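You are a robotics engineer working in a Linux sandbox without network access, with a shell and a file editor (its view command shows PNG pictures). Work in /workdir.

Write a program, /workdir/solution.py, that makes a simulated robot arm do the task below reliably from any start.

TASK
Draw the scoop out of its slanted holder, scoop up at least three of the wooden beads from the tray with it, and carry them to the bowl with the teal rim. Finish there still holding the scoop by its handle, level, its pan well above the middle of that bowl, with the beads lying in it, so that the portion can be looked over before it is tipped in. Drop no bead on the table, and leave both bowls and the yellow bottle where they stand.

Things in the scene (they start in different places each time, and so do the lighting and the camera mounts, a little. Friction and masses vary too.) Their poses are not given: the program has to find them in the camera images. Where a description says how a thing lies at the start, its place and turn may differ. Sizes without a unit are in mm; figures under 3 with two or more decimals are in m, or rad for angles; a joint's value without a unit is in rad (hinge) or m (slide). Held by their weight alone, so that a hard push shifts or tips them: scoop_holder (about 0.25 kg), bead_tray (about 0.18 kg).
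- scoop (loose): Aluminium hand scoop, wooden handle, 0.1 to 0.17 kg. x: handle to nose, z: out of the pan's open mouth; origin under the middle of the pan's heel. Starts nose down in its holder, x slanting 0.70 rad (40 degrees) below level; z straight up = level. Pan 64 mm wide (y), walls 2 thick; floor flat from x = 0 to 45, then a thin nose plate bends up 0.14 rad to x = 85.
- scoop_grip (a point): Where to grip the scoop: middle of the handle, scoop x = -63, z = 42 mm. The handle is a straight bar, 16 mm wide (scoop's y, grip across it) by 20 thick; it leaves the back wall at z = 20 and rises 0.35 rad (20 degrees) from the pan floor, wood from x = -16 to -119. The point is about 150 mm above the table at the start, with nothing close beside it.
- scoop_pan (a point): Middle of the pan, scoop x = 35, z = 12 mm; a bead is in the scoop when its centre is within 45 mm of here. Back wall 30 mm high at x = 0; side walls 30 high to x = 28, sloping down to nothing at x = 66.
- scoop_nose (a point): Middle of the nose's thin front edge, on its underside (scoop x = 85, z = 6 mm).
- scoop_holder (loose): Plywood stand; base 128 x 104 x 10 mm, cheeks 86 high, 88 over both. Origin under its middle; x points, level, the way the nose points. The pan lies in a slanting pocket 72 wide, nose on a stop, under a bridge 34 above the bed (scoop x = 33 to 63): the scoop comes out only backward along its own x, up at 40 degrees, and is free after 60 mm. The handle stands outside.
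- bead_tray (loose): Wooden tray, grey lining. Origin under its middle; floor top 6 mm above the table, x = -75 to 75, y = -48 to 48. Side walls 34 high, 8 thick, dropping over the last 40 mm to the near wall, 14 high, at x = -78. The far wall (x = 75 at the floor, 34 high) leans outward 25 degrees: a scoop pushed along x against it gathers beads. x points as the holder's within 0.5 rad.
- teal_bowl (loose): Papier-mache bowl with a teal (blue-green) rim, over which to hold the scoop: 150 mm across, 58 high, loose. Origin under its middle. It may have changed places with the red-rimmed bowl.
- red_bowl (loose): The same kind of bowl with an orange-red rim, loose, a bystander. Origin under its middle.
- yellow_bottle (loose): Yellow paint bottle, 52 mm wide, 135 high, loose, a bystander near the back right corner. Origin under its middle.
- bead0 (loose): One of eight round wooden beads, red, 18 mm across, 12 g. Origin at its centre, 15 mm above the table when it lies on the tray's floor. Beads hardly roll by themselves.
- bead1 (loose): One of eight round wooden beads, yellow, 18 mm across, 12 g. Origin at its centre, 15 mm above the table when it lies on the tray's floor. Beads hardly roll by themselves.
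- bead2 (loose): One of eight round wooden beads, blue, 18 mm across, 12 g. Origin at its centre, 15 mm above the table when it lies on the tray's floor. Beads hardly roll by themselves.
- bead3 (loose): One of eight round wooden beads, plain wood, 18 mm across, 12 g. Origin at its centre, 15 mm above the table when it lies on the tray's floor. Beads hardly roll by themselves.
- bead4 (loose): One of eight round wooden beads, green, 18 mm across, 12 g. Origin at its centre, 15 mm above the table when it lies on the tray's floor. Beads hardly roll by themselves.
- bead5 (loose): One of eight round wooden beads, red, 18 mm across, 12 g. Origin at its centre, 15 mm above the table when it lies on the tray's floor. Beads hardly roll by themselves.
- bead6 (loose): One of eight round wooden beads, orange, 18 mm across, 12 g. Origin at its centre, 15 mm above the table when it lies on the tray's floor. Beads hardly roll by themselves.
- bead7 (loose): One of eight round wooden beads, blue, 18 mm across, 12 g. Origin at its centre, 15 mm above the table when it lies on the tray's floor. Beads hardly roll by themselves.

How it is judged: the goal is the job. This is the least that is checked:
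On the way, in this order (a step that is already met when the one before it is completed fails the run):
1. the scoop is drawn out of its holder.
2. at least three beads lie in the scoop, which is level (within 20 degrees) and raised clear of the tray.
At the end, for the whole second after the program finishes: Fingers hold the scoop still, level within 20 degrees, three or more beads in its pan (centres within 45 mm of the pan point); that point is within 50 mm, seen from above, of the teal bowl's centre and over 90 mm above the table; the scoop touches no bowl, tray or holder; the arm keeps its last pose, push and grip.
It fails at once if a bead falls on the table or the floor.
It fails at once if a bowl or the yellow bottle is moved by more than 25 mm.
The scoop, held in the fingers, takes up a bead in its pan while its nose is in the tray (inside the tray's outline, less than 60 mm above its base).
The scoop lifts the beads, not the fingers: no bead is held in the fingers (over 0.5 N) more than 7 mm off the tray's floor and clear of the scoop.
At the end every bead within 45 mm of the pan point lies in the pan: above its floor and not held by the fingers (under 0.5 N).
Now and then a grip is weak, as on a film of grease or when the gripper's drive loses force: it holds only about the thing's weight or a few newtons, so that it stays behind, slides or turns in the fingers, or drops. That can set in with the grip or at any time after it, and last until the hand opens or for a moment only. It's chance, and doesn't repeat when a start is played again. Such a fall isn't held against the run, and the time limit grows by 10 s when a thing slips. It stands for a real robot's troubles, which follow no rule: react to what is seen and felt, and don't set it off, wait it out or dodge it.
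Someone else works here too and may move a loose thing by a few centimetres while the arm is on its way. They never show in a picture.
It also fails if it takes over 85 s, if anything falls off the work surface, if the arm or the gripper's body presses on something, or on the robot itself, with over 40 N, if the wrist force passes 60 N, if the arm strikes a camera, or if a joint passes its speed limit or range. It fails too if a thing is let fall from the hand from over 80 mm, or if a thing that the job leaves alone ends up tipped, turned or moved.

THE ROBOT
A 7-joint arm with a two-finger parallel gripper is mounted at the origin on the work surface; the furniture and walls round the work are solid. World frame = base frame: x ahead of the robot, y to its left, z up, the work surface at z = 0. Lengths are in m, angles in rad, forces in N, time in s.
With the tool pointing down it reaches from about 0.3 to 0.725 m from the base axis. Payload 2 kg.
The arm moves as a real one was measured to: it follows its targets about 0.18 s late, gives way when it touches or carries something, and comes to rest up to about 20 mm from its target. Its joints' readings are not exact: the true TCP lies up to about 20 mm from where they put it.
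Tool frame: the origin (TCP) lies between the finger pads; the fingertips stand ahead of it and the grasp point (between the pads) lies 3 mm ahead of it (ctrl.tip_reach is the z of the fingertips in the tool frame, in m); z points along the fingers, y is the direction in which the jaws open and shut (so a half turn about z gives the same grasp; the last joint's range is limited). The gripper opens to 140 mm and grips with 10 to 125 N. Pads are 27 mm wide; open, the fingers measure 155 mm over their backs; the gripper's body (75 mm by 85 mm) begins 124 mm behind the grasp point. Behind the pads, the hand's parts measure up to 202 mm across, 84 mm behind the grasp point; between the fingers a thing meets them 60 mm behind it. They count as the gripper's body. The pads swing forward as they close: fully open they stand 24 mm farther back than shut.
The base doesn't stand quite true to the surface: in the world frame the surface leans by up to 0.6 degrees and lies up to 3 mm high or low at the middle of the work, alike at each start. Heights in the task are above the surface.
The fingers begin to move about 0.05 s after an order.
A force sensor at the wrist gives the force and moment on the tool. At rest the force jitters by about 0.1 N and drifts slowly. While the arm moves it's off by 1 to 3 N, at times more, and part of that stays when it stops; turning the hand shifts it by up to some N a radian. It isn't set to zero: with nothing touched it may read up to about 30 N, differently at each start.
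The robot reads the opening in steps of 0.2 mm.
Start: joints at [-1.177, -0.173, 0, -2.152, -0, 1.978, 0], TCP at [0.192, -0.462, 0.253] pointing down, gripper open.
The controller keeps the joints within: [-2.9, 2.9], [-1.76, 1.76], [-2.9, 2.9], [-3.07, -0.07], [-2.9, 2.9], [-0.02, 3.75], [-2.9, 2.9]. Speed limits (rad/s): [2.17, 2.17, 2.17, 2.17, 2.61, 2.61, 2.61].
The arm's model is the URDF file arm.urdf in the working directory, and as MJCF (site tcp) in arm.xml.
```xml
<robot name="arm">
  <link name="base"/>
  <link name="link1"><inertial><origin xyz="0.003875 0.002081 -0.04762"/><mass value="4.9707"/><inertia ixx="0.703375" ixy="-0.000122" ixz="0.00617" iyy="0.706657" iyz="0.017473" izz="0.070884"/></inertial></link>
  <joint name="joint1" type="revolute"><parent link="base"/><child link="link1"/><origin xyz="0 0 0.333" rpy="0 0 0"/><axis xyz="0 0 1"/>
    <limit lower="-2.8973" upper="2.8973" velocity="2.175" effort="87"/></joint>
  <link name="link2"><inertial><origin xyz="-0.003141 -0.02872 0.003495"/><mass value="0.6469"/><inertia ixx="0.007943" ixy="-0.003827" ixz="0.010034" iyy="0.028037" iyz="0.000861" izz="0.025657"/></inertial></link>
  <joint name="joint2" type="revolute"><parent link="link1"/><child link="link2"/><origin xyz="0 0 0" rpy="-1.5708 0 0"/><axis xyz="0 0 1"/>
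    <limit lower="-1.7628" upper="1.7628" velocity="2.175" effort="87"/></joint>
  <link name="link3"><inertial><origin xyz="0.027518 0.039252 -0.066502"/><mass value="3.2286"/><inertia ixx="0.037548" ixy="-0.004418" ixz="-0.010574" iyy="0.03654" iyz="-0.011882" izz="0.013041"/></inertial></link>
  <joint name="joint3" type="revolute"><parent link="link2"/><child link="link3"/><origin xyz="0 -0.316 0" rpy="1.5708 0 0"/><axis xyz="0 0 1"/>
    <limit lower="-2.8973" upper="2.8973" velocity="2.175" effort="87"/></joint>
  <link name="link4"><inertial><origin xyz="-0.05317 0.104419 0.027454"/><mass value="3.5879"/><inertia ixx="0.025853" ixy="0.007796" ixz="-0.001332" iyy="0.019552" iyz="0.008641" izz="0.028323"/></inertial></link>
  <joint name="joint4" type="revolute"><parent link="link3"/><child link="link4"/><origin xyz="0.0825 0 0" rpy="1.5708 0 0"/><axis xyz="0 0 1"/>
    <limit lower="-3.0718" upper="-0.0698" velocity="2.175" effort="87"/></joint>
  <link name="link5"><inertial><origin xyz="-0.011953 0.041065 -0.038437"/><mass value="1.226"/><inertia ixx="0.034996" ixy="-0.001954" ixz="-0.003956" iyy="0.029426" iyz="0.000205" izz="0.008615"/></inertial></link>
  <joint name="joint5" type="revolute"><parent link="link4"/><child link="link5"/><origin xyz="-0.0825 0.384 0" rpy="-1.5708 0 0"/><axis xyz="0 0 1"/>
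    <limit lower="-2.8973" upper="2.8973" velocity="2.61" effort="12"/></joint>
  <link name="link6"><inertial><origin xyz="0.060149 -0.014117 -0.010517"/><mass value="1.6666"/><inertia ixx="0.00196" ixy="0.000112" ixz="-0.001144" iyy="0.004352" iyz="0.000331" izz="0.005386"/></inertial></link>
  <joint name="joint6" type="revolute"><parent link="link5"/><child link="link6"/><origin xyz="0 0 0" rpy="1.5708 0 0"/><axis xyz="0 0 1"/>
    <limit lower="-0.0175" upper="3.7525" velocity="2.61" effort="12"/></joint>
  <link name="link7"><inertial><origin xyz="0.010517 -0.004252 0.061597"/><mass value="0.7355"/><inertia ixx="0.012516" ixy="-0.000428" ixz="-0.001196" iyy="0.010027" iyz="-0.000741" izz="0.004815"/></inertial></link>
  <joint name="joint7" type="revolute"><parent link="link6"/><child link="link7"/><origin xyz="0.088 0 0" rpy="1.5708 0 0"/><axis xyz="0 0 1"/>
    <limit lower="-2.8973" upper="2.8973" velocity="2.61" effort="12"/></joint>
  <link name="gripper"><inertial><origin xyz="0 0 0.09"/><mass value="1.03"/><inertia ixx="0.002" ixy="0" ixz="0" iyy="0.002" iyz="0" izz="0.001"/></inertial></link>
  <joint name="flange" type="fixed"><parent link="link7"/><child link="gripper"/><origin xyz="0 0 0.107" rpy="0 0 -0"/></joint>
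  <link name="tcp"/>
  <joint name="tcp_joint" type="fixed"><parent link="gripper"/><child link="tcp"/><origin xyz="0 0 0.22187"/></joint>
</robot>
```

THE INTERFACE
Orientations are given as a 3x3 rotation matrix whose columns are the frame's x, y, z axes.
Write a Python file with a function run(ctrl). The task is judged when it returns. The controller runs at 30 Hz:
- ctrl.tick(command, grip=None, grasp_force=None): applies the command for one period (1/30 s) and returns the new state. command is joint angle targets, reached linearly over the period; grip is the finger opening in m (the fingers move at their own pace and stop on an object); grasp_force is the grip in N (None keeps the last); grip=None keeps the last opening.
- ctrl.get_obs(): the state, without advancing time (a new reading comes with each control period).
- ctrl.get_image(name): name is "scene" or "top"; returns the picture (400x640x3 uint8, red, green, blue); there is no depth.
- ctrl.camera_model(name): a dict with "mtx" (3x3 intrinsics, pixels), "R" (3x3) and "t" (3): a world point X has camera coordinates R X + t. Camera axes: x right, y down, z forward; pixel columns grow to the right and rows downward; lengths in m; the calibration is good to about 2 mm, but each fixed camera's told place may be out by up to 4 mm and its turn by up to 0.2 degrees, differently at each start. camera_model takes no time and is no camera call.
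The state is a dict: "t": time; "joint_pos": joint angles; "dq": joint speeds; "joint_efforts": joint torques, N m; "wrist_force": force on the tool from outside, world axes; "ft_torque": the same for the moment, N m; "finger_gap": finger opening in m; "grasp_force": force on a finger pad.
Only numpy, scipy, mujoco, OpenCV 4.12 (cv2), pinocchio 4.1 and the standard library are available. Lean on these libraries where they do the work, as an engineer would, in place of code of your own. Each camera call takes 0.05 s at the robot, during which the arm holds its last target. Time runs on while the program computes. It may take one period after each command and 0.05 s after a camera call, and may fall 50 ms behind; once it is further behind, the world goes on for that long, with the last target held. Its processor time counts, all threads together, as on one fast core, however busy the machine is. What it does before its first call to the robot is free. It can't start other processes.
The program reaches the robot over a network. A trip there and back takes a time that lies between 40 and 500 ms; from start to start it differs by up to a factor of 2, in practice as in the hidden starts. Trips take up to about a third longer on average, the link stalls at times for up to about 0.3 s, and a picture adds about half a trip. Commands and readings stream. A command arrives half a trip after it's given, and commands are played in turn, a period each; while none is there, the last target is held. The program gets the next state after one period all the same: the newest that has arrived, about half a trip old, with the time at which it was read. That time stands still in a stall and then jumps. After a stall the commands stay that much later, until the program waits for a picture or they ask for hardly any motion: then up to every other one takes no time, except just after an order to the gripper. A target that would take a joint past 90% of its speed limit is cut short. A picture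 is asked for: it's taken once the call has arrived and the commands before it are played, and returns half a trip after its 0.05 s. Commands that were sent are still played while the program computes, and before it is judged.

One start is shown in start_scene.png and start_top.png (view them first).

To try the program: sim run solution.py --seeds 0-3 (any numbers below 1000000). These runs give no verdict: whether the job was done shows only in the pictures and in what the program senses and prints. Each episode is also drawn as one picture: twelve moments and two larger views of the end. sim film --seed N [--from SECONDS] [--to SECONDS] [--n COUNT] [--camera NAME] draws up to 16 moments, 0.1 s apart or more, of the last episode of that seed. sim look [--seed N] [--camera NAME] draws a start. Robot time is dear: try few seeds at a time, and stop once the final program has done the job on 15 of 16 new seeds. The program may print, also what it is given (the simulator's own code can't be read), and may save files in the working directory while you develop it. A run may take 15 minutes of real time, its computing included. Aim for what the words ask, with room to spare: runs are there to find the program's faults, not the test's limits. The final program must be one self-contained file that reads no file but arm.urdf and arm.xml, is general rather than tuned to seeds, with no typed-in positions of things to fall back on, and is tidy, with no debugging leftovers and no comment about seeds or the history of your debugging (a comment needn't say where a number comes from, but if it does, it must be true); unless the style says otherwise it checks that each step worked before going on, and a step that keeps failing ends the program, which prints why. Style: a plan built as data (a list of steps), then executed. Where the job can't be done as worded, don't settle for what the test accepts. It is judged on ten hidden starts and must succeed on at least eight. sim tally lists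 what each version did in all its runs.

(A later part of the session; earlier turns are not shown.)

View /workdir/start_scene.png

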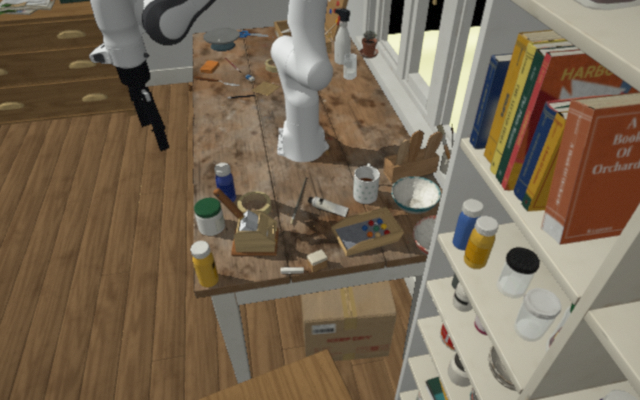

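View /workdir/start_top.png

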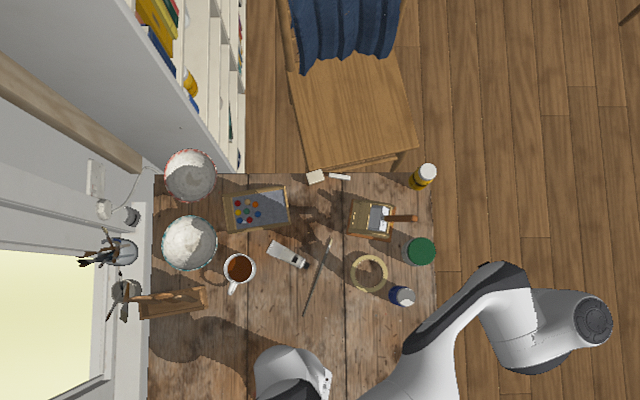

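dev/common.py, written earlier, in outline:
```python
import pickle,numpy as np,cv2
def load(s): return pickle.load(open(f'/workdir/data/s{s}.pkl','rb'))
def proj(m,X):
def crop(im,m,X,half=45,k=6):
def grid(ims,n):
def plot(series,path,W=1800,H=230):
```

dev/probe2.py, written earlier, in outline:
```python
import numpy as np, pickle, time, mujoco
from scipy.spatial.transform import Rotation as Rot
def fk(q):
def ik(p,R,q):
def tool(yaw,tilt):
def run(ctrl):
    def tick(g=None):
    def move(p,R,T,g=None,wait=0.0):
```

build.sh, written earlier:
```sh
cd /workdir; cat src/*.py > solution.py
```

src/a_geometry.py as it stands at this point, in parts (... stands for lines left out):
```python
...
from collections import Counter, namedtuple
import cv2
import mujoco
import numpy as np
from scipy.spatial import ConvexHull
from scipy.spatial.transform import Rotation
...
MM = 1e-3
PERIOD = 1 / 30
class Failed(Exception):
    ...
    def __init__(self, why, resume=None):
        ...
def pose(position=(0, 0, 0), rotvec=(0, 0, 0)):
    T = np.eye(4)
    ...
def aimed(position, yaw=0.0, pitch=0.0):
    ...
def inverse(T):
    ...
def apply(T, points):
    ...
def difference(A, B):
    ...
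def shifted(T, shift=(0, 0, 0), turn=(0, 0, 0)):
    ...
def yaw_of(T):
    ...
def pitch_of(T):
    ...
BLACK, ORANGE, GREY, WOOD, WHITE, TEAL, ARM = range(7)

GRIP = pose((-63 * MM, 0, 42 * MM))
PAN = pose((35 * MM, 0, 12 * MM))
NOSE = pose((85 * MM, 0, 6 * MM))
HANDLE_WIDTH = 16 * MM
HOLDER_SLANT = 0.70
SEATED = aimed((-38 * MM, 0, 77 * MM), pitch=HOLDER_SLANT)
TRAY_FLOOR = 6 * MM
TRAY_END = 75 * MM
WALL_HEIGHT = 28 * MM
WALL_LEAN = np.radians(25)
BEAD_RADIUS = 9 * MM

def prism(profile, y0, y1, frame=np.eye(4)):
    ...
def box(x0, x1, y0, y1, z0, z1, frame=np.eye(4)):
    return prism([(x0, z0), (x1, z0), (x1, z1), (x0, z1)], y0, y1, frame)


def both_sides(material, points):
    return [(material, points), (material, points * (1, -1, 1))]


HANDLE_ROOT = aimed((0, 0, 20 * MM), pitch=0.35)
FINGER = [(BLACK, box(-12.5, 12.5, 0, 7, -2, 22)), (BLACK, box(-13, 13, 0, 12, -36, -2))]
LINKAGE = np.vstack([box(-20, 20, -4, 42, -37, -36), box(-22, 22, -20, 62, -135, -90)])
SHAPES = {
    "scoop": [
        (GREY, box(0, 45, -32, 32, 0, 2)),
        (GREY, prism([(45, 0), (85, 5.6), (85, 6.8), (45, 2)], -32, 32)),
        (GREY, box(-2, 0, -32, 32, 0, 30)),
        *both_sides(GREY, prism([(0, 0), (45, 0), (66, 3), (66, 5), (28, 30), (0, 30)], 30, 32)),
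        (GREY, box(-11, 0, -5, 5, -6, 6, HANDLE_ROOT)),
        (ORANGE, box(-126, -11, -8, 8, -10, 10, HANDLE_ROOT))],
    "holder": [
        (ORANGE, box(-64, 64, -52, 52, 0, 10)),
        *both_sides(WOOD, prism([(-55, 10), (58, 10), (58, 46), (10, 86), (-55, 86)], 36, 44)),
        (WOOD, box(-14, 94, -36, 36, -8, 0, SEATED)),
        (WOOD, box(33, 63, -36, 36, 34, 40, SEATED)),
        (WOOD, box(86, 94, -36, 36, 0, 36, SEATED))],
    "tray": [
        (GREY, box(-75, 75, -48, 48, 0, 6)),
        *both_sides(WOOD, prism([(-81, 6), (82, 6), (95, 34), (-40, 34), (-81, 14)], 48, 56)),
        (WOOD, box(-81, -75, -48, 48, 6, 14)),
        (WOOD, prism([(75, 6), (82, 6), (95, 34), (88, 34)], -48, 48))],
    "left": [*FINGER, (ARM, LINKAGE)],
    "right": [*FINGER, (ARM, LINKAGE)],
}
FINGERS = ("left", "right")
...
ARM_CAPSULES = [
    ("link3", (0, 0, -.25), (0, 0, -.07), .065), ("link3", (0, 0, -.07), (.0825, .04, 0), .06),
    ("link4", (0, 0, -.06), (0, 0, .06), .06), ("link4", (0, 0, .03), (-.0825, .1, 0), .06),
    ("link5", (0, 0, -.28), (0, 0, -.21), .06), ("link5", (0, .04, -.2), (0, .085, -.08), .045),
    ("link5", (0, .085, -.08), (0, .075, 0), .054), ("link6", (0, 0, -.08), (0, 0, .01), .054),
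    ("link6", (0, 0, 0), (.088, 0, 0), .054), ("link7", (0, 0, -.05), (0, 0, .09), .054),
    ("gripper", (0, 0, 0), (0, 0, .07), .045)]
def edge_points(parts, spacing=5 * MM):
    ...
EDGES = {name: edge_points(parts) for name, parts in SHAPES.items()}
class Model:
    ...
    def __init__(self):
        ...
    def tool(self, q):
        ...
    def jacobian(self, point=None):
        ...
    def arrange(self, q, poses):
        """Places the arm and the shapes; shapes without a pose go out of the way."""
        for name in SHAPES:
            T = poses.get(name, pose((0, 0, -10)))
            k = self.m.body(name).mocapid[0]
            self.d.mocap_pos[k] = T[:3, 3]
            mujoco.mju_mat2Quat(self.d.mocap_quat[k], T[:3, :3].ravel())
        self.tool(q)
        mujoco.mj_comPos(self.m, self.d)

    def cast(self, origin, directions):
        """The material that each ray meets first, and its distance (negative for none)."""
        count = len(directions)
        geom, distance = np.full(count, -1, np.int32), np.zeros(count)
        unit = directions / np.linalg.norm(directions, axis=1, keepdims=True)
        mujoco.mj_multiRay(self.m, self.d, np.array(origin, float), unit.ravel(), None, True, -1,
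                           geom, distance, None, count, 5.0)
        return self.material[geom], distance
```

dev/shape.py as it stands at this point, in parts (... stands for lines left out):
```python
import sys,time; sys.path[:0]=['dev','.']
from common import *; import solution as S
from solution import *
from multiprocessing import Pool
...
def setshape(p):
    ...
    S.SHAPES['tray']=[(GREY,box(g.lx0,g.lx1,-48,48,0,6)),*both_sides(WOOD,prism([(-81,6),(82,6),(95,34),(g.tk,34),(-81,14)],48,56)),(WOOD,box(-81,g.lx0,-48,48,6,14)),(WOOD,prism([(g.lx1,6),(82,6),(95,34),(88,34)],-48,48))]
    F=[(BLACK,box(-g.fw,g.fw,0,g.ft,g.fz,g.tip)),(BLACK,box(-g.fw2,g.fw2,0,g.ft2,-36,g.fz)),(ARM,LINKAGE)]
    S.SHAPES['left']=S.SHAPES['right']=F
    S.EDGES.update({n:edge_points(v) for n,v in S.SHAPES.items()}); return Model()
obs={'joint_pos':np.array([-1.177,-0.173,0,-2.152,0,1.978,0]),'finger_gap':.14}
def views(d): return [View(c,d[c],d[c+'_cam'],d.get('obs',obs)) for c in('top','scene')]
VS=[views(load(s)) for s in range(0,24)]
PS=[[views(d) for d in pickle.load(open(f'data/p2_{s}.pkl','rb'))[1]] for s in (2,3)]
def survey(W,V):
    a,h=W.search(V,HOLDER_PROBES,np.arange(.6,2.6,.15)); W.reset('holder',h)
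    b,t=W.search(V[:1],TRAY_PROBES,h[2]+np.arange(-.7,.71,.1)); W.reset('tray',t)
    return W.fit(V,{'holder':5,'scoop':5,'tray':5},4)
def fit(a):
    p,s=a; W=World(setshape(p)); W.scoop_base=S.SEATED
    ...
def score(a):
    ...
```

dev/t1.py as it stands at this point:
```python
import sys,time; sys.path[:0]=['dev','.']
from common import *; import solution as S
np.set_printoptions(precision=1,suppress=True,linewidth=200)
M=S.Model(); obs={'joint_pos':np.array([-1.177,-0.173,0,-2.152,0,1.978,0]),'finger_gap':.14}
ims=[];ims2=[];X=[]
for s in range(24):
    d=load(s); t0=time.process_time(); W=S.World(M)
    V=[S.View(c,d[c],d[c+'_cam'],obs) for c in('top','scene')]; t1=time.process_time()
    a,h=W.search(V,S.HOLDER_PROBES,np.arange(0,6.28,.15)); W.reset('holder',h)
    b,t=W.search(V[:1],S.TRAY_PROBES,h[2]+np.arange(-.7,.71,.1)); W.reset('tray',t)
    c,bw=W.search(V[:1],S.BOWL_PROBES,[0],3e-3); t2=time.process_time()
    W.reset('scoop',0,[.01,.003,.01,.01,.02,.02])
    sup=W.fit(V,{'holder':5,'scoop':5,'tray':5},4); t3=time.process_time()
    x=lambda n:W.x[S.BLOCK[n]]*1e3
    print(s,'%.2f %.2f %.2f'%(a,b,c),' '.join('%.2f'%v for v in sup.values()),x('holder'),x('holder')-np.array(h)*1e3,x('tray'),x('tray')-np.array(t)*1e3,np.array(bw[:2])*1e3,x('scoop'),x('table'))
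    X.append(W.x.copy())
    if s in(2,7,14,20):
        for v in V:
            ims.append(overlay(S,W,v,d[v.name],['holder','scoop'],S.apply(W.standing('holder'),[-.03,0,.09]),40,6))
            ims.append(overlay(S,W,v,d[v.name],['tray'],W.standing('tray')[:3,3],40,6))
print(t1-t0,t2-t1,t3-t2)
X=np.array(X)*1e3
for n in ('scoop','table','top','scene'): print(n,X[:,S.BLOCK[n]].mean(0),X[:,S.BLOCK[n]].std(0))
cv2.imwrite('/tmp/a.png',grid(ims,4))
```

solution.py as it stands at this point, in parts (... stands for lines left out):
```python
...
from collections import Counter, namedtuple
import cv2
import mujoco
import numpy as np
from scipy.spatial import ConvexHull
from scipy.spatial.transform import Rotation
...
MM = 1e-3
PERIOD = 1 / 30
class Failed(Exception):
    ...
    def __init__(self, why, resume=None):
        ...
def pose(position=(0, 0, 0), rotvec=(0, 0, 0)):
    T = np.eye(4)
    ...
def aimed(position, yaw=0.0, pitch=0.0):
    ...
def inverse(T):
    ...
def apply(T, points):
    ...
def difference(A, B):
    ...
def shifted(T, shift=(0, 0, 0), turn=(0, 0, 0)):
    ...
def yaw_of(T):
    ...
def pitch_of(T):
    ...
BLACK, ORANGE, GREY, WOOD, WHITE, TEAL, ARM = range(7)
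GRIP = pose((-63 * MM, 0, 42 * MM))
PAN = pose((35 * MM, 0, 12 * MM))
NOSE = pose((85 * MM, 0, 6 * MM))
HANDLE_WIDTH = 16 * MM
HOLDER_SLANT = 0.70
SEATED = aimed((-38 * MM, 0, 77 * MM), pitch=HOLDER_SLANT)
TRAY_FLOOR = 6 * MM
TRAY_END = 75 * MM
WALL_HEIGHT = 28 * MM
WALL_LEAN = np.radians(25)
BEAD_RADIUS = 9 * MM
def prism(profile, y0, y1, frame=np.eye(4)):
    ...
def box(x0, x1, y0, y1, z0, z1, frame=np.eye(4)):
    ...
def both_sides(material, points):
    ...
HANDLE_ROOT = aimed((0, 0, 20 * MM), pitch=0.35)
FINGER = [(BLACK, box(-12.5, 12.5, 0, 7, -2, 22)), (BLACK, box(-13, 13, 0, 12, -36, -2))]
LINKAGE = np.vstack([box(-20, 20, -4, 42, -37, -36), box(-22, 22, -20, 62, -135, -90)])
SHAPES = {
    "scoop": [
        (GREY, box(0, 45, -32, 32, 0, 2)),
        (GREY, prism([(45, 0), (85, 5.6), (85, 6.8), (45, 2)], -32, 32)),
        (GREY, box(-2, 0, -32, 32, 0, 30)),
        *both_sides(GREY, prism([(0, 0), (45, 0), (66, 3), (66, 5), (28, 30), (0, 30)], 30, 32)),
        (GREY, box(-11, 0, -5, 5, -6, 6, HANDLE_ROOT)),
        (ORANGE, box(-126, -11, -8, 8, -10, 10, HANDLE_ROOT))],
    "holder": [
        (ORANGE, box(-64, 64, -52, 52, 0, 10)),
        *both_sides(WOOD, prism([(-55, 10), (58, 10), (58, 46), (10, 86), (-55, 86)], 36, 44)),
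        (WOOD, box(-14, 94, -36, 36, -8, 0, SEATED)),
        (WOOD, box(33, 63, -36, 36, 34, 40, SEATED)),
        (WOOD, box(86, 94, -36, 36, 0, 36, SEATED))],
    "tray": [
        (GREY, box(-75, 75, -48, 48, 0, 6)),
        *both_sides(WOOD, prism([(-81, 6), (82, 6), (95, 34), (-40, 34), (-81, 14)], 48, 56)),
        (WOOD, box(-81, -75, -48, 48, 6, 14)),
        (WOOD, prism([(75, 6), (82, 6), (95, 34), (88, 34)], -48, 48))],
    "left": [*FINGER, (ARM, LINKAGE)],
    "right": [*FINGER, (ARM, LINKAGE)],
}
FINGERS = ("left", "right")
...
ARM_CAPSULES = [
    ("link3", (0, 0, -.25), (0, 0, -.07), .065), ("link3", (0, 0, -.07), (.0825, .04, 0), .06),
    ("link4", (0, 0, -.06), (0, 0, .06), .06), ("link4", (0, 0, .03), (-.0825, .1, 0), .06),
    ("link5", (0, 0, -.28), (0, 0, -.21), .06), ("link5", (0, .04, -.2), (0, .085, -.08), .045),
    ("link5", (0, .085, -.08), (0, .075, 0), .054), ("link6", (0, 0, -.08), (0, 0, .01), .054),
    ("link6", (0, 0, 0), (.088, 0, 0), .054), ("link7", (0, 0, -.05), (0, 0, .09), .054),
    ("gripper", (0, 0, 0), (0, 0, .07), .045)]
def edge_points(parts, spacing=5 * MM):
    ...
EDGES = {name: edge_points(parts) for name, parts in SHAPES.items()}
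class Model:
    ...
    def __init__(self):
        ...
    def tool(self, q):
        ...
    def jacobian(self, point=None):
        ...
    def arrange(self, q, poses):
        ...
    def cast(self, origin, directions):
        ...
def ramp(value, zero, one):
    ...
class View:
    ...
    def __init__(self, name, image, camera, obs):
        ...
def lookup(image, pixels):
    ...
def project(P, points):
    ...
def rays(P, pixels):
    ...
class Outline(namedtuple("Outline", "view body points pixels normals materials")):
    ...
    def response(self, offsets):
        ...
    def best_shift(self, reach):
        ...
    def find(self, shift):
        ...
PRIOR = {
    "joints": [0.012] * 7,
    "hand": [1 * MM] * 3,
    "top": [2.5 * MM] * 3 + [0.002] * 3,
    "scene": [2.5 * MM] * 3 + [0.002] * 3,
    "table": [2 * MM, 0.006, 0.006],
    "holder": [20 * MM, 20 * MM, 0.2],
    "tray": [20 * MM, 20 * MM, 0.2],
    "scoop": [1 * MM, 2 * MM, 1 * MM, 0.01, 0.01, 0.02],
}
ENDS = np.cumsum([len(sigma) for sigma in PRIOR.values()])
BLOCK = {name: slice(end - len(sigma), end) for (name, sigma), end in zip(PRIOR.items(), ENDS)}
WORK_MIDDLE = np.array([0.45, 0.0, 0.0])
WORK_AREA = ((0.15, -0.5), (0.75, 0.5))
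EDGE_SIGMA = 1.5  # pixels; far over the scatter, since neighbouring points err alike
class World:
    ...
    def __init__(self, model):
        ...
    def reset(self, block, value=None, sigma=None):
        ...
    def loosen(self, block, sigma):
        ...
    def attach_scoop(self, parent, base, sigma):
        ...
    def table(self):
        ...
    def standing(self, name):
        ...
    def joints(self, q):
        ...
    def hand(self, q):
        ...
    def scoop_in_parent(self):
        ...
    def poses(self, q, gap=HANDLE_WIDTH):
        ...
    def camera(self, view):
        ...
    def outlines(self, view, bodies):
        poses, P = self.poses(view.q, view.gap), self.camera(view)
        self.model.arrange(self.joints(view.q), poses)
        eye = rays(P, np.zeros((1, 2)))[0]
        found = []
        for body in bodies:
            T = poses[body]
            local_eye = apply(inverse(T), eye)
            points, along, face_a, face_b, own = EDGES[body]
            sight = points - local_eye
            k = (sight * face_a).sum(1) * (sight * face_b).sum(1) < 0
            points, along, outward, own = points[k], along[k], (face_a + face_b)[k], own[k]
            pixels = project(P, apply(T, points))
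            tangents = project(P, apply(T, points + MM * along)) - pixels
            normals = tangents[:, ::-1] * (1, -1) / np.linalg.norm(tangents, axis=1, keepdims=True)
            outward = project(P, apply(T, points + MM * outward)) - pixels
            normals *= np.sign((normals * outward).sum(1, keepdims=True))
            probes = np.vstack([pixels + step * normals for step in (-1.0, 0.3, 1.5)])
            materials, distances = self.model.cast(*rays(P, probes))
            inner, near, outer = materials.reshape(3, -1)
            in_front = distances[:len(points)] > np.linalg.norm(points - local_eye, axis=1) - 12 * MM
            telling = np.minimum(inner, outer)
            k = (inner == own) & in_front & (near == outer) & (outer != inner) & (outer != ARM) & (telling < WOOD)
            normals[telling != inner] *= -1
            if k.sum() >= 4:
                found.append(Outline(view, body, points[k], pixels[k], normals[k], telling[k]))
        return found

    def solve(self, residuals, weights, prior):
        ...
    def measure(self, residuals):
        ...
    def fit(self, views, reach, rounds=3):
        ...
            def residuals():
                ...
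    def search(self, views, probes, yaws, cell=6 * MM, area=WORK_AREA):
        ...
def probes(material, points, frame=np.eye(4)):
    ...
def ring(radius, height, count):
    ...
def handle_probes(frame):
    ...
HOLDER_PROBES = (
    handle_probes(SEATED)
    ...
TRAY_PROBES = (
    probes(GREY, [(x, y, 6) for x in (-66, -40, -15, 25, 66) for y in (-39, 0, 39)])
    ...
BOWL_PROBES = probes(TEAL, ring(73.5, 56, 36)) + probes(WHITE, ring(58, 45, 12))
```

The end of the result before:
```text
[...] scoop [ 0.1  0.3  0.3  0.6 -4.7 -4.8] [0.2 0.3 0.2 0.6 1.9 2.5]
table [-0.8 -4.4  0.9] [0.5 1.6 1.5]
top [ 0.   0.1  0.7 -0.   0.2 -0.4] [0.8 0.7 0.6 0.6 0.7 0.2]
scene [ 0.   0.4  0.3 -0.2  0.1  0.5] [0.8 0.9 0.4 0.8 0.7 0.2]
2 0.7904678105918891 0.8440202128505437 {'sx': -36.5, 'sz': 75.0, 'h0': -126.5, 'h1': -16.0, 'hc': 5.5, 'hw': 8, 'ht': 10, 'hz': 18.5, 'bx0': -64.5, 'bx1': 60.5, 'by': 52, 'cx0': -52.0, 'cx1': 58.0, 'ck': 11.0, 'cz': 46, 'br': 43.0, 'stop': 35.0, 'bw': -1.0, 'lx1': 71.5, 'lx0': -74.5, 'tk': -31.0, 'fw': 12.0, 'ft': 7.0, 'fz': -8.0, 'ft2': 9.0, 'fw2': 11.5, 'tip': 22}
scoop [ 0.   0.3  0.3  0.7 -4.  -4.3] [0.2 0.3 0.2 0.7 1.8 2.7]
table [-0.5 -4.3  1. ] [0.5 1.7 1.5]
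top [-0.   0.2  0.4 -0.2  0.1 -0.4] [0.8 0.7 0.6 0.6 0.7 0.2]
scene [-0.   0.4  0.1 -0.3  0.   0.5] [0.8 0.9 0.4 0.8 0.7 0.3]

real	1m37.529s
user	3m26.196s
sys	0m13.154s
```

```bash
cd /workdir; export OPENBLAS_NUM_THREADS=1; python - <<'E'
p='src/a_geometry.py'; s=open(p).read()
s=s.replace("SEATED = aimed((-38 * MM, 0, 77 * MM)","SEATED = aimed((-36.5 * MM, 0, 75 * MM)")
s=s.replace("HANDLE_ROOT = aimed((0, 0, 20 * MM), pitch=0.35)","""HANDLE_ROOT = aimed((0, 0, 19 * MM), pitch=0.35)
HANDLE = np.vstack([box(-122, -16, -8, 8, -5, 5, HANDLE_ROOT), box(-122, -16, -3, 3, -10, 10, HANDLE_ROOT),
                    box(-126, -16, -3, 3, -5, 5, HANDLE_ROOT)])""")
s=s.replace("box(-12.5, 12.5, 0, 7, -2, 22)), (BLACK, box(-13, 13, 0, 12, -36, -2))","box(-12, 12, 0, 7, -8, 22)), (BLACK, box(-12, 12, 0, 9, -36, -8))")
s=s.replace("box(-2, 0, -32, 32, 0, 30)","box(-1, 1, -32, 32, 0, 30)").replace("box(-11, 0, -5, 5, -6, 6, HANDLE_ROOT)","box(-16, 0, -5, 5, -6, 6, HANDLE_ROOT)").replace("(ORANGE, box(-126, -11, -8, 8, -10, 10, HANDLE_ROOT))","(ORANGE, HANDLE)")
s=s.replace("box(-64, 64, -52, 52, 0, 10)","box(-64, 62, -52, 52, 0, 10)").replace("[(-55, 10), (58, 10), (58, 46), (10, 86), (-55, 86)]","[(-52, 10), (58, 10), (58, 46), (11, 86), (-52, 86)]").replace("-36, 36, -8, 0, SEATED","-36, 36, -8, -3, SEATED").replace("34, 40, SEATED","34, 42, SEATED")
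s=s.replace("box(-75, 75, -48, 48, 0, 6)","box(-75, 72, -48, 48, 0, 6)").replace("(-40, 34)","(-35, 34)").replace("prism([(75, 6), (82, 6)","prism([(72, 6), (82, 6)")
open(p,'w').write(s)
E
sh dev/build.sh
cat > dev/t2.py <<'E'
import sys,time,copy; sys.path[:0]=['dev','.']
from common import *; import solution as S
from solution import *
np.set_printoptions(precision=1,suppress=True,linewidth=200)
M=Model(); ims=[]
for s in (2,3):
    pics=pickle.load(open(f'data/p2_{s}.pkl','rb'))[1]
    VV=[[View(c,d[c],d[c+'_cam'],d['obs']) for c in('top','scene')] for d in pics]
    W=World(M); V=VV[0]
    a,h=W.search(V,HOLDER_PROBES,np.arange(.6,2.6,.15)); W.reset('holder',h)
    b,t=W.search(V[:1],TRAY_PROBES,h[2]+np.arange(-.7,.71,.1)); W.reset('tray',t)
    print(W.fit(V,{'holder':5,'scoop':5,'tray':5},4))
    hist=[]
    for k in (1,3,4,5,6,7,2):
        V=VV[k]; q=V[0].q; T0=W.hand(q); W.loosen('hand',[1e-3]*3); t0=time.process_time()
        r=W.fit(V,{'left':13,'right':13}); hist.append((k,W.hand(q),T0))
        print(k,{a:round(b,2) for a,b in r.items()},'change',difference(T0,W.hand(q))*1e3,'total',difference(M.tool(q),W.hand(q))[:3]*1e3,W.x[:10]*1e3,round(time.process_time()-t0,2))
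        if s==2 and k in(1,3,4,6):
            for v in V: ims.append(overlay(S,W,v,pics[k][v.name],FINGERS,W.hand(q)[:3,3],30,8))
    for k,T,T0 in hist: print(k,'final-then',difference(T,W.hand(VV[k][0].q))*1e3)
cv2.imwrite('/tmp/a.png',grid(ims,4))
E
python dev/t2.py
```

View /tmp/a.png

```text
{'holder': np.float32(0.97536623), 'scoop': np.float32(0.9431681), 'tray': np.float32(0.86986285)}
1 {'left': np.float32(0.9), 'right': np.float32(0.91)} change [ 3.  11.1  1.2  9.3 -1.  21.2] total [ 3.  11.1  1.2] [ 8.9 -1.9  9.2 -3.2  3.5 -6.2 -2.4 -0.1  0.2  0.1] 0.15
3 {'left': 0.0, 'right': np.float32(0.98)} change [ 0.1  3.  -4.1  3.2  5.7  6.6] total [ 2.6 13.2 -5.3] [11.4  2.4 11.1 -7.   3.9 -4.3 -4.5 -0.1  0.6 -0.1] 0.14
4 {'left': np.float32(1.0), 'right': np.float32(0.82)} change [ 1.2 -0.5  1.6  3.1 -2.5 -3.4] total [ 0.4 13.6 -0.8] [10.5  2.9  9.  -5.3  7.6 -6.1 -5.7  0.3  0.8  0.5] 0.11
5 {'left': 0.0, 'right': np.float32(0.88)} change [-0.8 -0.3 -0.2  1.7  1.1 -2.8] total [-4.2 12.  -3.3] [ 9.6  2.5  8.6 -7.   9.5 -6.2 -5.5  0.3  0.5  0.7] 0.12
6 {'left': np.float32(1.0), 'right': np.float32(0.97)} change [ 0.5 -0.2  1.   0.7 -2.6  2.2] total [-2.5 12.8  0.7] [ 9.6  2.5  8.1 -5.9  9.7 -7.6 -8.6  0.6  0.3  1.2] 0.15
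7 {'left': np.float32(1.0), 'right': np.float32(1.0)} change [-0.6 -1.3 -0.5  0.9  1.1 -3.2] total [-7.9  9.8 -2.7] [ 8.   0.9  7.8 -9.5 11.8 -6.8 -9.5  0.6  0.1  1.4] 0.16
2 {'left': 0.0, 'right': np.float32(1.0)} change [-0.  -0.   0.   0.   0.  -0.1] total [ 2.2 12.6 -0. ] [ 8.   0.9  7.8 -9.5 11.9 -6.8 -9.5  0.6  0.1  1.4] 0.13
1 final-then [ 0.4  2.1 -0.9 12.4 -2.8  1. ]
3 final-then [-1.8 -0.9  0.5  8.4  0.1 -5.4]
4 final-then [-0.5 -0.6  1.1  4.8 -2.2 -2.8]
5 final-then [-0.7 -0.8  0.5  2.2  0.2 -0.1]
6 final-then [-0.6 -0.5 -0.   1.6  0.2 -3.3]
7 final-then [-0.  -0.   0.   0.   0.  -0.1]
2 final-then [0. 0. 0. 0. 0. 0.]
{'holder': np.float32(0.85492706), 'scoop': np.float32(0.8769987), 'tray': np.float32(0.8387837)}
1 {'left': np.float32(1.0), 'right': np.float32(0.9)} change [ 2.6  9.5  0.7  8.3 -0.6 18.3] total [2.6 9.5 0.7] [ 7.7 -1.   7.9 -2.7  2.9 -5.1 -2.2 -0.   0.2  0. ] 0.13
3 {'left': 0.0, 'right': np.float32(0.91)} change [ 0.1  1.5 -2.   1.4  2.9  3.7] total [ 2.3 10.2 -3.4] [ 8.9  1.2  8.9 -4.5  3.  -4.3 -3.6 -0.   0.4 -0. ] 0.13
4 {'left': np.float32(0.99), 'right': np.float32(0.79)} change [-0.1 -0.2  0.6  1.  -0.9 -0.5] total [-0.4 10.8 -0.5] [ 9.1  1.   8.3 -4.7  4.3 -4.5 -4.4 -0.3  0.1  0.4] 0.15
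5 {'left': 0.0, 'right': np.float32(0.82)} change [-1.3 -0.6 -0.3  2.7  1.7 -4.1] total [-4.4  9.1 -2.5] [ 7.6  0.3  7.8 -7.3  7.2 -4.8 -4.2 -0.4 -0.5  0.7] 0.13
6 {'left': np.float32(1.0), 'right': np.float32(0.94)} change [ 0.3 -0.6  0.3  0.7 -2.  -0.1] total [-3.3  9.4  0.3] [ 7.6 -0.1  7.  -7.4  8.3 -5.  -6.3 -0.3 -0.9  0.7] 0.14
7 {'left': np.float32(1.0), 'right': np.float32(1.0)} change [-1.3 -0.7 -1.   2.7  3.2 -3.5] total [-8.6  6.9 -3.3] [  6.3  -1.1   7.2 -11.   12.2  -5.4  -6.3  -0.6  -1.4   0.5] 0.16
2 {'left': 0.0, 'right': np.float32(1.0)} change [ 0.2  0.5 -0.2  0.4 -0.3 -0.3] total [ 0.8 10.7 -0.6] [  6.5  -1.2   6.7 -11.5  12.9  -5.   -6.4  -0.5  -1.    0.5] 0.12
1 final-then [-0.6  1.7 -1.  12.5 -2.9 -2.3]
3 final-then [-3.2  0.2 -2.1 10.8  0.6 -6.1]
4 final-then [-0.9  0.2  0.1  8.9 -1.2 -7.1]
5 final-then [-1.7 -0.  -1.   4.8  1.4 -4.1]
6 final-then [-0.8  0.6 -0.4  4.1  1.4 -4.6]
7 final-then [ 0.1  0.2 -0.1  0.4  0.2 -1. ]
2 final-then [0. 0. 0. 0. 0. 0.]
```

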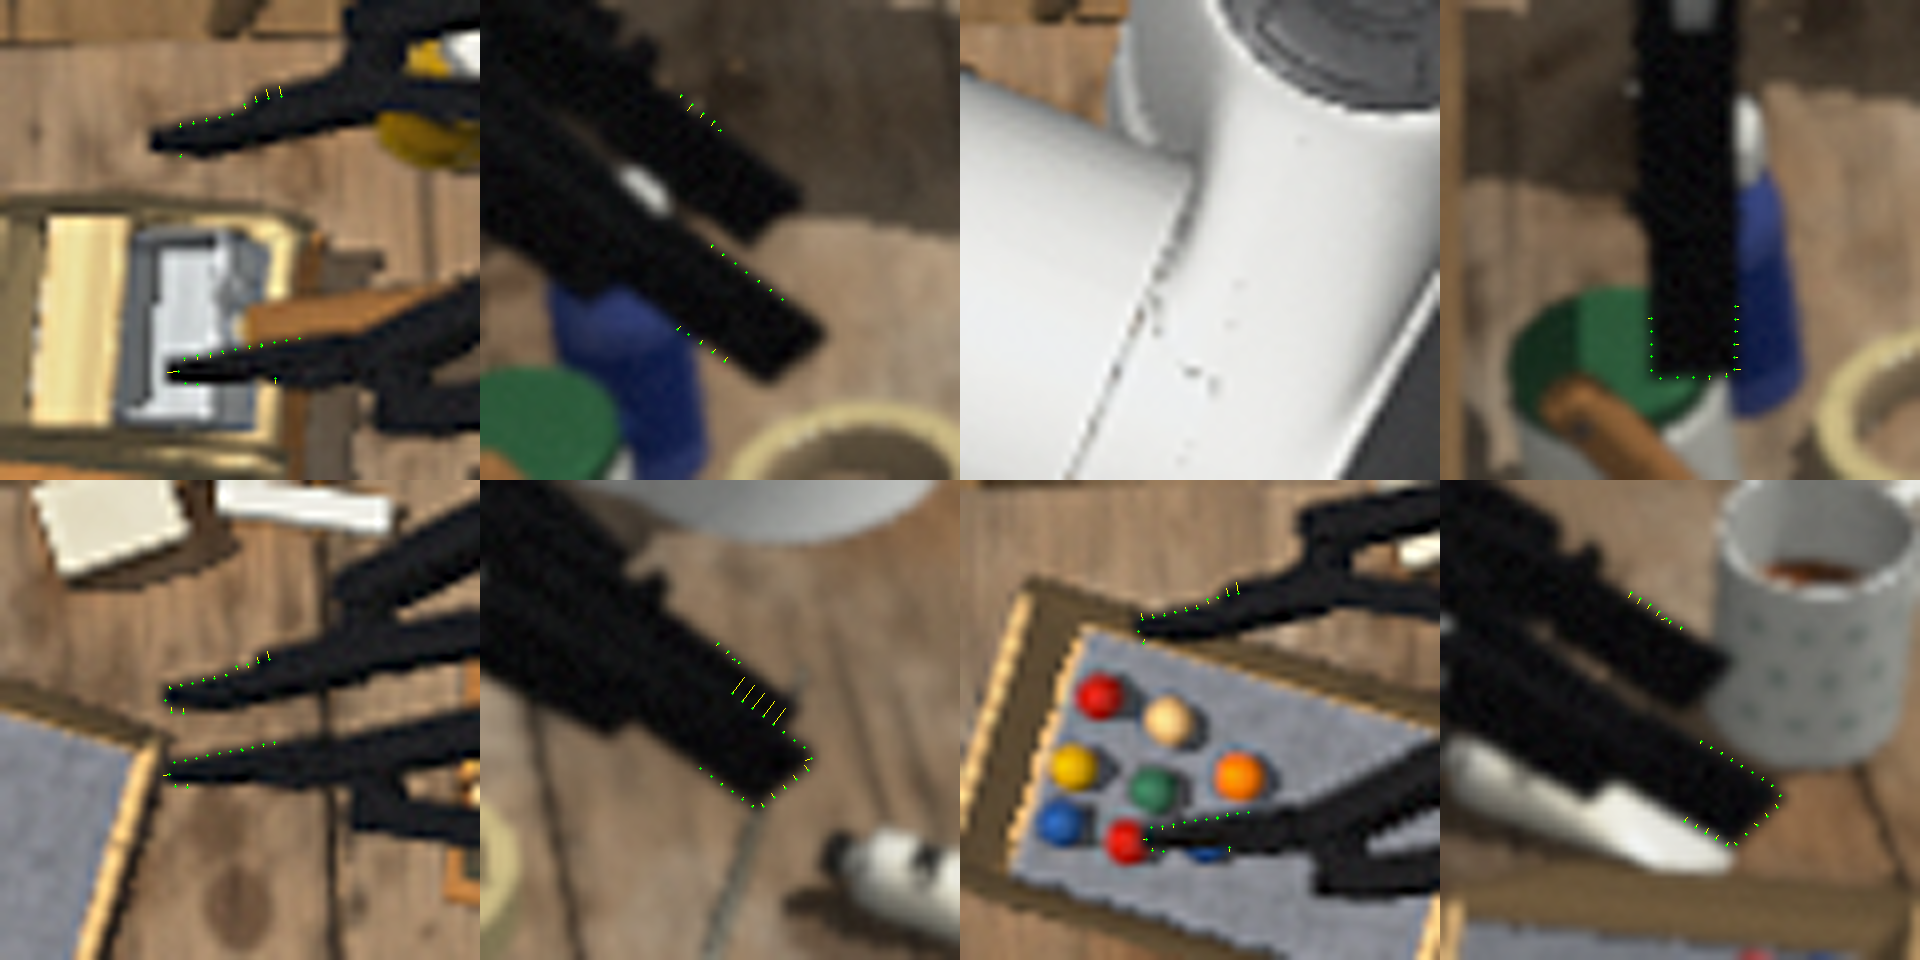

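```bash
cd /workdir; export OPENBLAS_NUM_THREADS=1; cat > /tmp/t.py <<'E'
import sys,time,copy; sys.path[:0]=['dev','.']
from common import *; import solution as S
from solution import *
M=Model(); pics=pickle.load(open(f'data/p2_2.pkl','rb'))[1]; d=pics[1]; W=World(M); W.reset('holder',[.448,-.234,1.425]); W.reset('tray',[.44,.03,1.25]); ims=[]
for c in('top','scene'):
    v=View(c,d[c],d[c+'_cam'],d['obs']); P=W.camera(v); po=W.poses(v.q,v.gap); M.arrange(v.q,po)
    u=project(P,po['hand'][:3,3]); g=np.stack(np.meshgrid(np.arange(-60,60,.5),np.arange(-60,60,.5)),-1).reshape(-1,2)+u
    o,r=rays(P,g); t=time.time(); a,_=M.cast(o,r); t1=time.time()
    gid=np.zeros(1,np.int32); b=[]
    for x in r: mujoco.mj_ray(M.m,M.d,o,x,None,1,-1,gid); b.append(gid[0])
    print((t1-t)/len(r),(time.time()-t1)/len(r)); b=M.material[b]; print((a!=b).sum())
    ims+= [cv2.resize((x.reshape(240,240)*40).astype(np.uint8),None,fx=2,fy=2) for x in(a,b)]
cv2.imwrite('/tmp/a.png',grid(ims,4))
E
python /tmp/t.py
```

View /tmp/a.png

```text
7.14825259314643e-07 3.3298755685488384e-06
18
5.19880817996131e-07 3.089573648240831e-06
773
```

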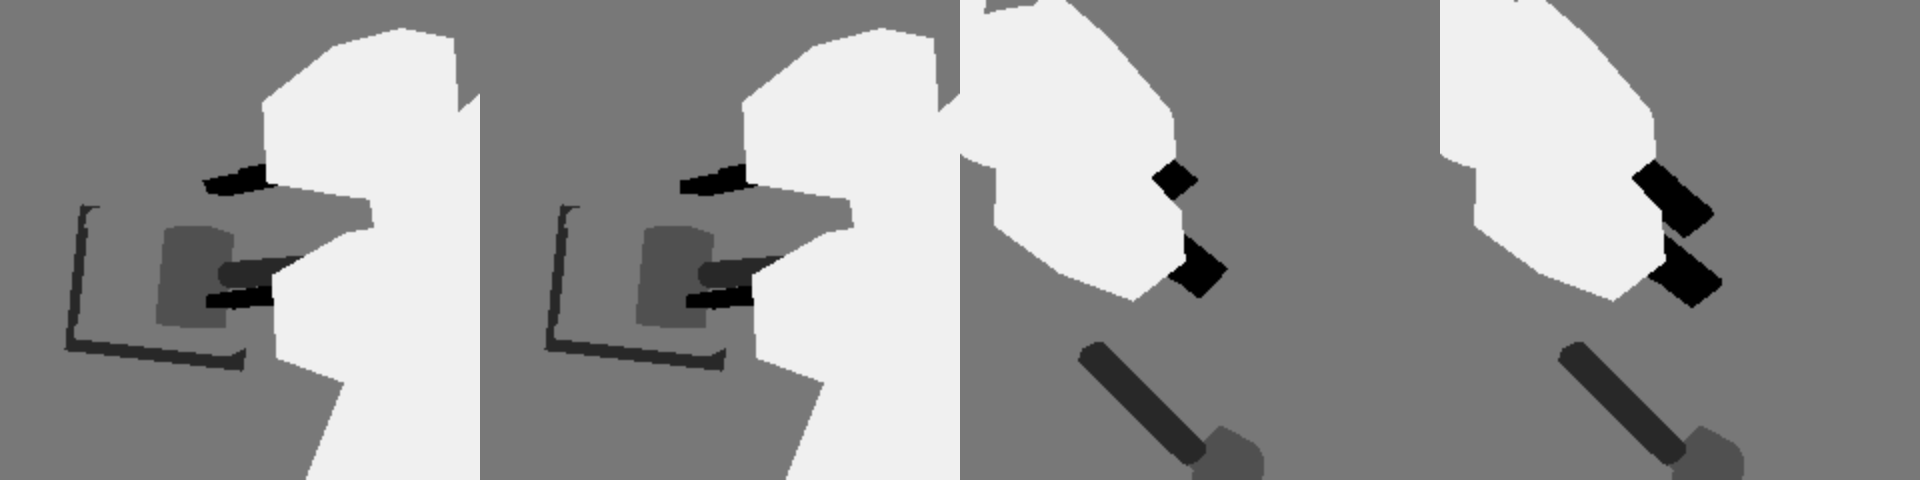

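```bash
cd /workdir; export OPENBLAS_NUM_THREADS=1; python - <<'E'
p='src/a_geometry.py'; s=open(p).read()
i=s.index('    def cast(')
s=s[:i]+'''    def cast(self, origin, directions):
        """The material that each ray meets first."""
        geoms = np.empty((len(directions), 1), np.int32)
        for direction, geom in zip(directions / np.linalg.norm(directions, axis=1, keepdims=True), geoms):
            mujoco.mj_ray(self.m, self.d, origin, direction, None, True, -1, geom)
        return self.material[geoms[:, 0]]
'''
s=s.replace("""        self.tool(q)
        mujoco.mj_comPos(self.m, self.d)
""","""        self.tool(q)
""")
s=s.replace("box(-12, 12, 0, 7, -8, 22)), (BLACK, box(-12, 12, 0, 9, -36, -8))","box(-12, 12, 0, 7, -8, 22)), (BLACK, box(-12, 12, 0, 10, -30, -8))").replace("box(-20, 20, -4, 42, -37, -36), box(-22, 22, -20, 62, -135, -90)","box(-13, 13, 0, 14, -31, -30), box(-19, 19, 0, 38, -55, -48),\n                     box(-20, 20, -20, 60, -135, -95)")
open(p,'w').write(s)
p='src/b_vision.py'; s=open(p).read()
a=s.index("            probes = np.vstack("); b=s.index("            normals[telling")
s=s[:a]+'''            beside = np.vstack([pixels + step * normals for step in (-1.0, -0.15, 0.15, 1.5)])
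            deep, inner, outer, far = self.model.cast(*rays(P, beside)).reshape(4, -1)
            telling = np.minimum(inner, outer)
            k = (deep == own) & (inner == own) & (outer == far) & (outer != own) & (outer != ARM) & (telling < WOOD)
'''+s[b:]
s=s.replace("""            local_eye = apply(inverse(T), eye)
""","").replace("sight = points - local_eye","sight = points - apply(inverse(T), eye)")
open(p,'w').write(s)
E
sh dev/build.sh; python dev/t1.py | tail -5; python dev/t2.py
```

View /tmp/a.png

```text
0.026039464000000123 0.5426632960000006 0.37241532999999905
scoop [-0.2 -0.   1.3  0.6 -7.1 -1.9] [0.6 0.4 0.5 0.8 3.  2.7]
table [-0.8 -4.6  1.7] [0.5 1.3 1.4]
top [-0.1  0.2  0.7 -0.2  0.2 -0.4] [0.8 0.7 0.5 0.6 0.7 0.1]
scene [-0.1  0.4  0.2 -0.3 -0.   0.4] [0.8 0.9 0.4 0.8 0.7 0.2]
{'holder': np.float32(0.9791031), 'scoop': np.float32(0.9431494), 'tray': np.float32(0.86998713)}
1 {'left': np.float32(0.92), 'right': np.float32(0.96)} change [ 3.3 13.2  0.2 14.   0.3 22. ] total [ 3.3 13.2  0.2] [ 9.7 -0.7 10.3 -5.6  6.  -6.5 -1.9 -0.1  0.3  0. ] 0.19
3 {'left': 0.0, 'right': np.float32(1.0)} change [ 0.3  1.1 -1.   1.4  0.3  2.1] total [ 2.5 13.3 -4.2] [10.1  0.1 10.5 -6.6  7.3 -5.5 -3.7  0.   0.7 -0.2] 0.16
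4 {'left': np.float32(1.0), 'right': np.float32(0.98)} change [ 0.8 -0.7  0.9  1.7 -2.5 -0.9] total [ 0.8 13.3  0.2] [ 9.9  0.5  8.8 -5.7  9.4 -6.2 -6.1  0.3  0.6  0.3] 0.18
5 {'left': np.float32(0.92), 'right': np.float32(0.94)} change [-1.  -0.4 -0.3  2.   1.4 -2.7] total [-4.  11.6 -2.6] [ 8.9  0.1  8.4 -7.7 11.6 -6.5 -6.2  0.3  0.1  0.5] 0.17
6 {'left': np.float32(1.0), 'right': np.float32(0.95)} change [ 0.3  0.   1.1  0.4 -2.7  3.7] total [-2.2 12.6  1.6] [  9.    0.2   8.2  -6.5  11.   -8.2 -10.    0.6   0.2   1.2] 0.19
7 {'left': np.float32(1.0), 'right': np.float32(0.98)} change [-0.6 -1.5 -0.4 -0.1  0.  -2.6] total [-7.7  9.4 -1.7] [  7.4  -2.1   8.1 -10.8  12.8  -6.5 -11.7   0.7  -0.2   1.5] 0.18
2 {'left': 0.0, 'right': np.float32(0.89)} change [ 0.2  0.1 -0.3 -0.   0.  -0. ] total [ 2.4 12.6  0.9] [  7.7  -1.8   7.9 -10.7  12.9  -6.4 -11.6   0.8  -0.1   1.3] 0.17
1 final-then [ 0.4  0.   1.1  7.1 -7.5  1.1]
3 final-then [-1.5 -1.   0.2  6.4  1.1  0.4]
4 final-then [-0.6 -0.4  0.9  4.1 -3.  -0.8]
5 final-then [-0.6 -0.6  0.5  1.2 -0.4  2.6]
6 final-then [-0.5 -0.5 -0.3  0.8 -0.6 -2.7]
7 final-then [ 0.1  0.1 -0.2  0.1  0.1 -0.2]
2 final-then [0. 0. 0. 0. 0. 0.]
{'holder': np.float32(0.8659162), 'scoop': np.float32(0.88201606), 'tray': np.float32(0.83162194)}
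1 {'left': np.float32(0.98), 'right': np.float32(0.95)} change [ 2.8  9.7  1.4  8.3 -1.3 18.7] total [2.8 9.7 1.4] [ 7.7 -1.7  8.1 -2.2  3.4 -5.9 -2.1 -0.   0.2  0.1] 0.16
3 {'left': 0.0, 'right': np.float32(0.92)} change [ 0.1  1.1 -1.3  2.3  0.8  1.4] total [ 2.4 10.  -2.1] [ 7.9 -0.8  8.2 -3.4  5.3 -5.4 -4.   0.1  0.5 -0.1] 0.16
4 {'left': np.float32(0.95), 'right': np.float32(0.95)} change [-0.2 -0.3  0.3  0.6 -1.3  0.6] total [ 0.3 10.3  0.7] [ 8.3 -0.9  7.7 -3.8  6.1 -5.2 -5.6 -0.1  0.1  0.2] 0.18
5 {'left': 0.0, 'right': np.float32(0.79)} change [-1.5 -0.7 -0.6  3.1  2.3 -4.1] total [-3.8  8.6 -1.6] [ 6.5 -1.6  7.3 -6.9  9.4 -5.9 -5.9 -0.1 -0.7  0.5] 0.16
6 {'left': np.float32(0.92), 'right': np.float32(0.96)} change [-0.2 -0.5  0.4 -0.3 -1.6  1.8] total [-2.7  9.   1.4] [ 7.2 -2.   6.9 -6.9  9.2 -5.8 -7.8 -0.3 -1.2  0.8] 0.18
7 {'left': np.float32(1.0), 'right': np.float32(0.95)} change [-1.5 -0.6 -1.2  2.1  2.5 -2.2] total [-8.3  6.8 -2.1] [  5.8  -3.2   7.5 -11.   12.9  -6.   -9.1  -0.5  -1.7   0.5] 0.18
2 {'left': 0.0, 'right': np.float32(0.97)} change [ 0.8  1.1 -0.3  0.4 -0.8  0.1] total [ 1.5 11.1  0.4] [  6.8  -3.8   6.7 -12.3  14.   -4.8  -9.3   0.   -1.    0.4] 0.15
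1 final-then [ 0.   1.9 -0.6 11.8 -6.  -0.4]
3 final-then [-2.6  0.9 -2.4  9.8  1.5 -0.9]
4 final-then [-0.9  0.9 -0.2  8.4 -1.6 -4.2]
5 final-then [-1.6  0.7 -1.   3.6  0.8 -0.5]
6 final-then [-0.5  1.3 -0.7  3.8  0.5 -3.5]
7 final-then [ 0.4  0.6 -0.3  0.2 -0.  -1.2]
2 final-then [0. 0. 0. 0. 0. 0.]
```

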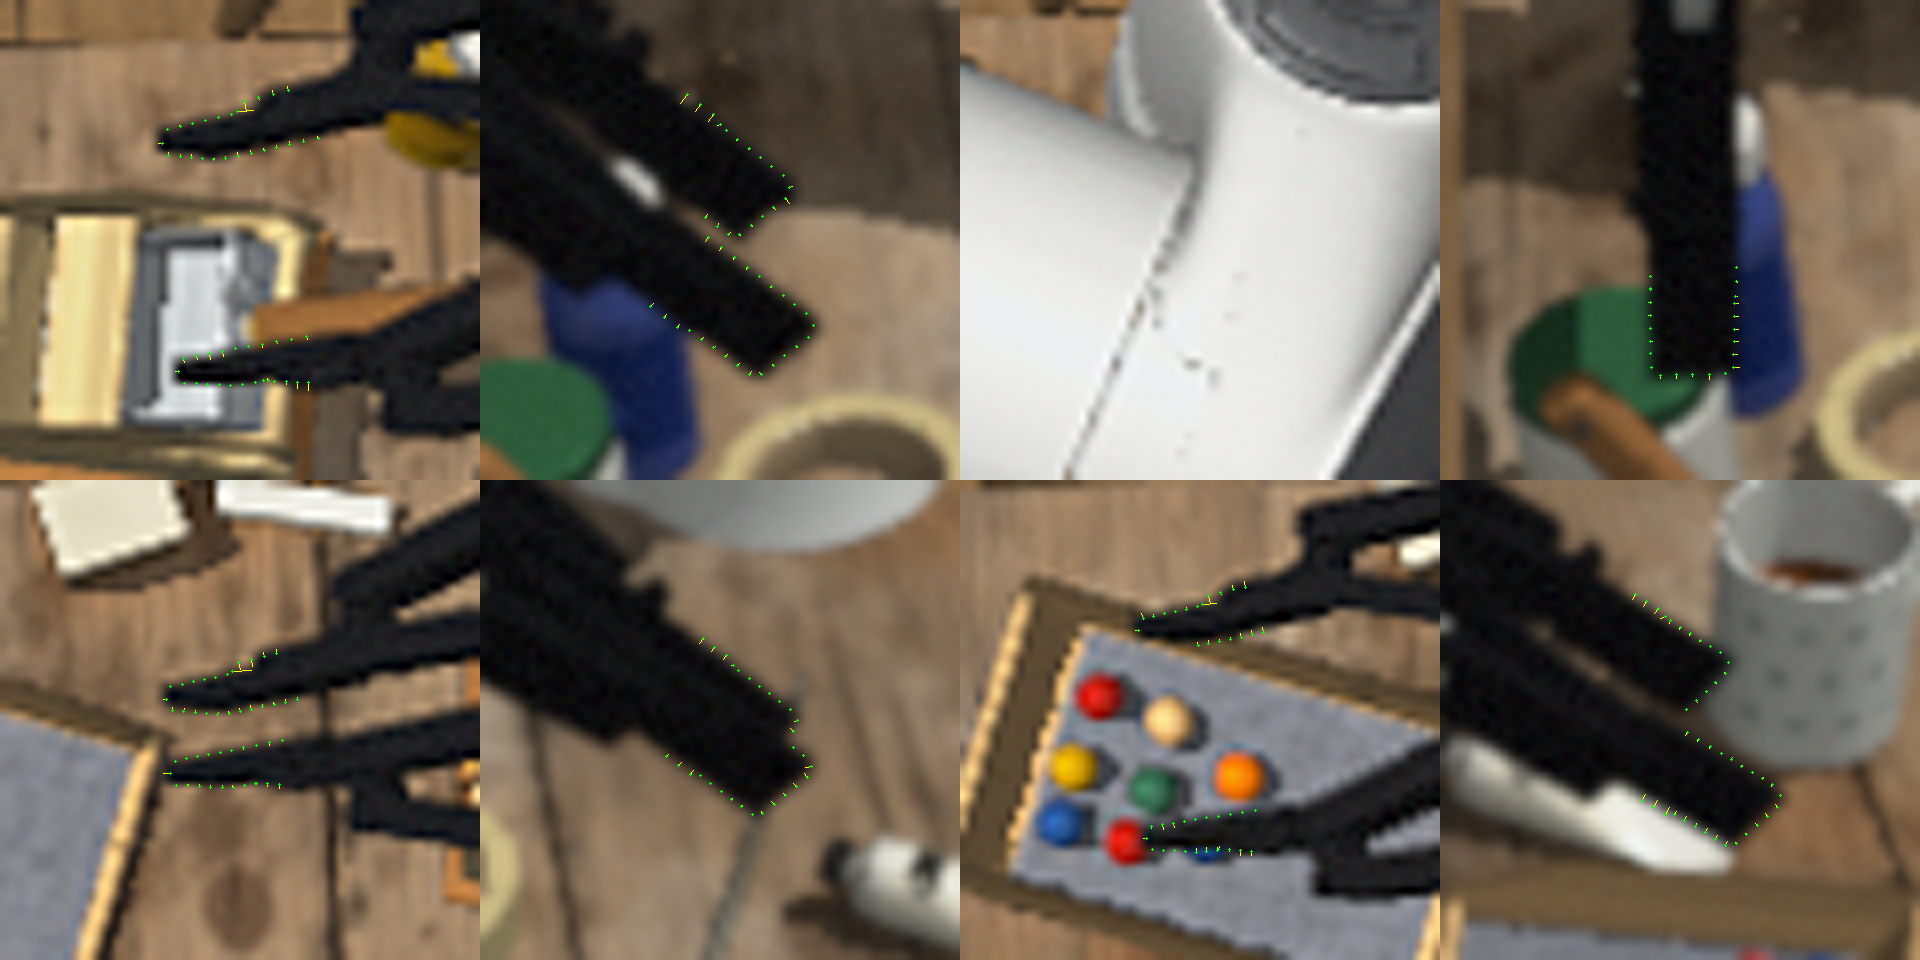

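```bash
cd /workdir; export OPENBLAS_NUM_THREADS=1; cat > /tmp/t.py <<'E'
import sys; sys.path.insert(0,'dev')
from common import *; from probe2 import *
np.set_printoptions(precision=2,suppress=True,linewidth=160)
log,pics=pickle.load(open('data/p2_2.pkl','rb'))
for P in pics[1:]:
    o=P['obs']; k=max(i for i,l in enumerate(log) if l[1]['t']<o['t']-.2); q,_,c=log[k]
    fk(q); mujoco.mj_comPos(m,d); J=np.zeros((6,7)); mujoco.mj_jacBody(m,d,J[:3],J[3:],8); K=KQ+J.T@KX@J
    print('s',(K@(c-q)-BI)/FR,'excess',K@(o['joint_pos']-q),(fk(o['joint_pos'])[0]-fk(q)[0])*1e3)
E
python /tmp/t.py
```

```text
s [ 1.  1.  0.  1.  1. -1.  1.] excess [ 0.66  0.49  0.39  0.08 -0.21  0.2   0.11] [ 1.93 -0.85 -1.95]
s [ 1.  1.  0.  1. -1. -1. -1.] excess [ 1.57  0.46  0.83  0.25 -0.02  0.35  0.1 ] [ 4.4   0.61 -1.97]
s [ 1. -1. -0. -1. -1.  1.  1.] excess [ 0.51  0.58  0.32 -0.59  0.03 -0.18  0.1 ] [-0.29  2.18 -2.36]
s [-1.  1.  0. -1.  1. -1. -1.] excess [ 0.25  0.93  0.09 -0.27 -0.22  0.18  0.1 ] [ 0.95 -0.95 -3.55]
s [ 1.    0.53  0.   -1.   -1.    1.    1.  ] excess [ 0.5   0.72  0.29 -0.24 -0.07 -0.07  0.11] [ 0.41  1.3  -2.32]
s [-1.  1.  0.  1.  1. -1. -1.] excess [-0.21  0.6  -0.25  0.24 -0.2   0.26  0.1 ] [ 1.69 -2.42 -2.46]
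s [ 1.   -1.   -0.    0.55  1.    1.    1.  ] excess [ 0.53  0.76  0.3  -0.23 -0.15  0.02  0.12] [ 0.34  1.16 -3.  ]
```

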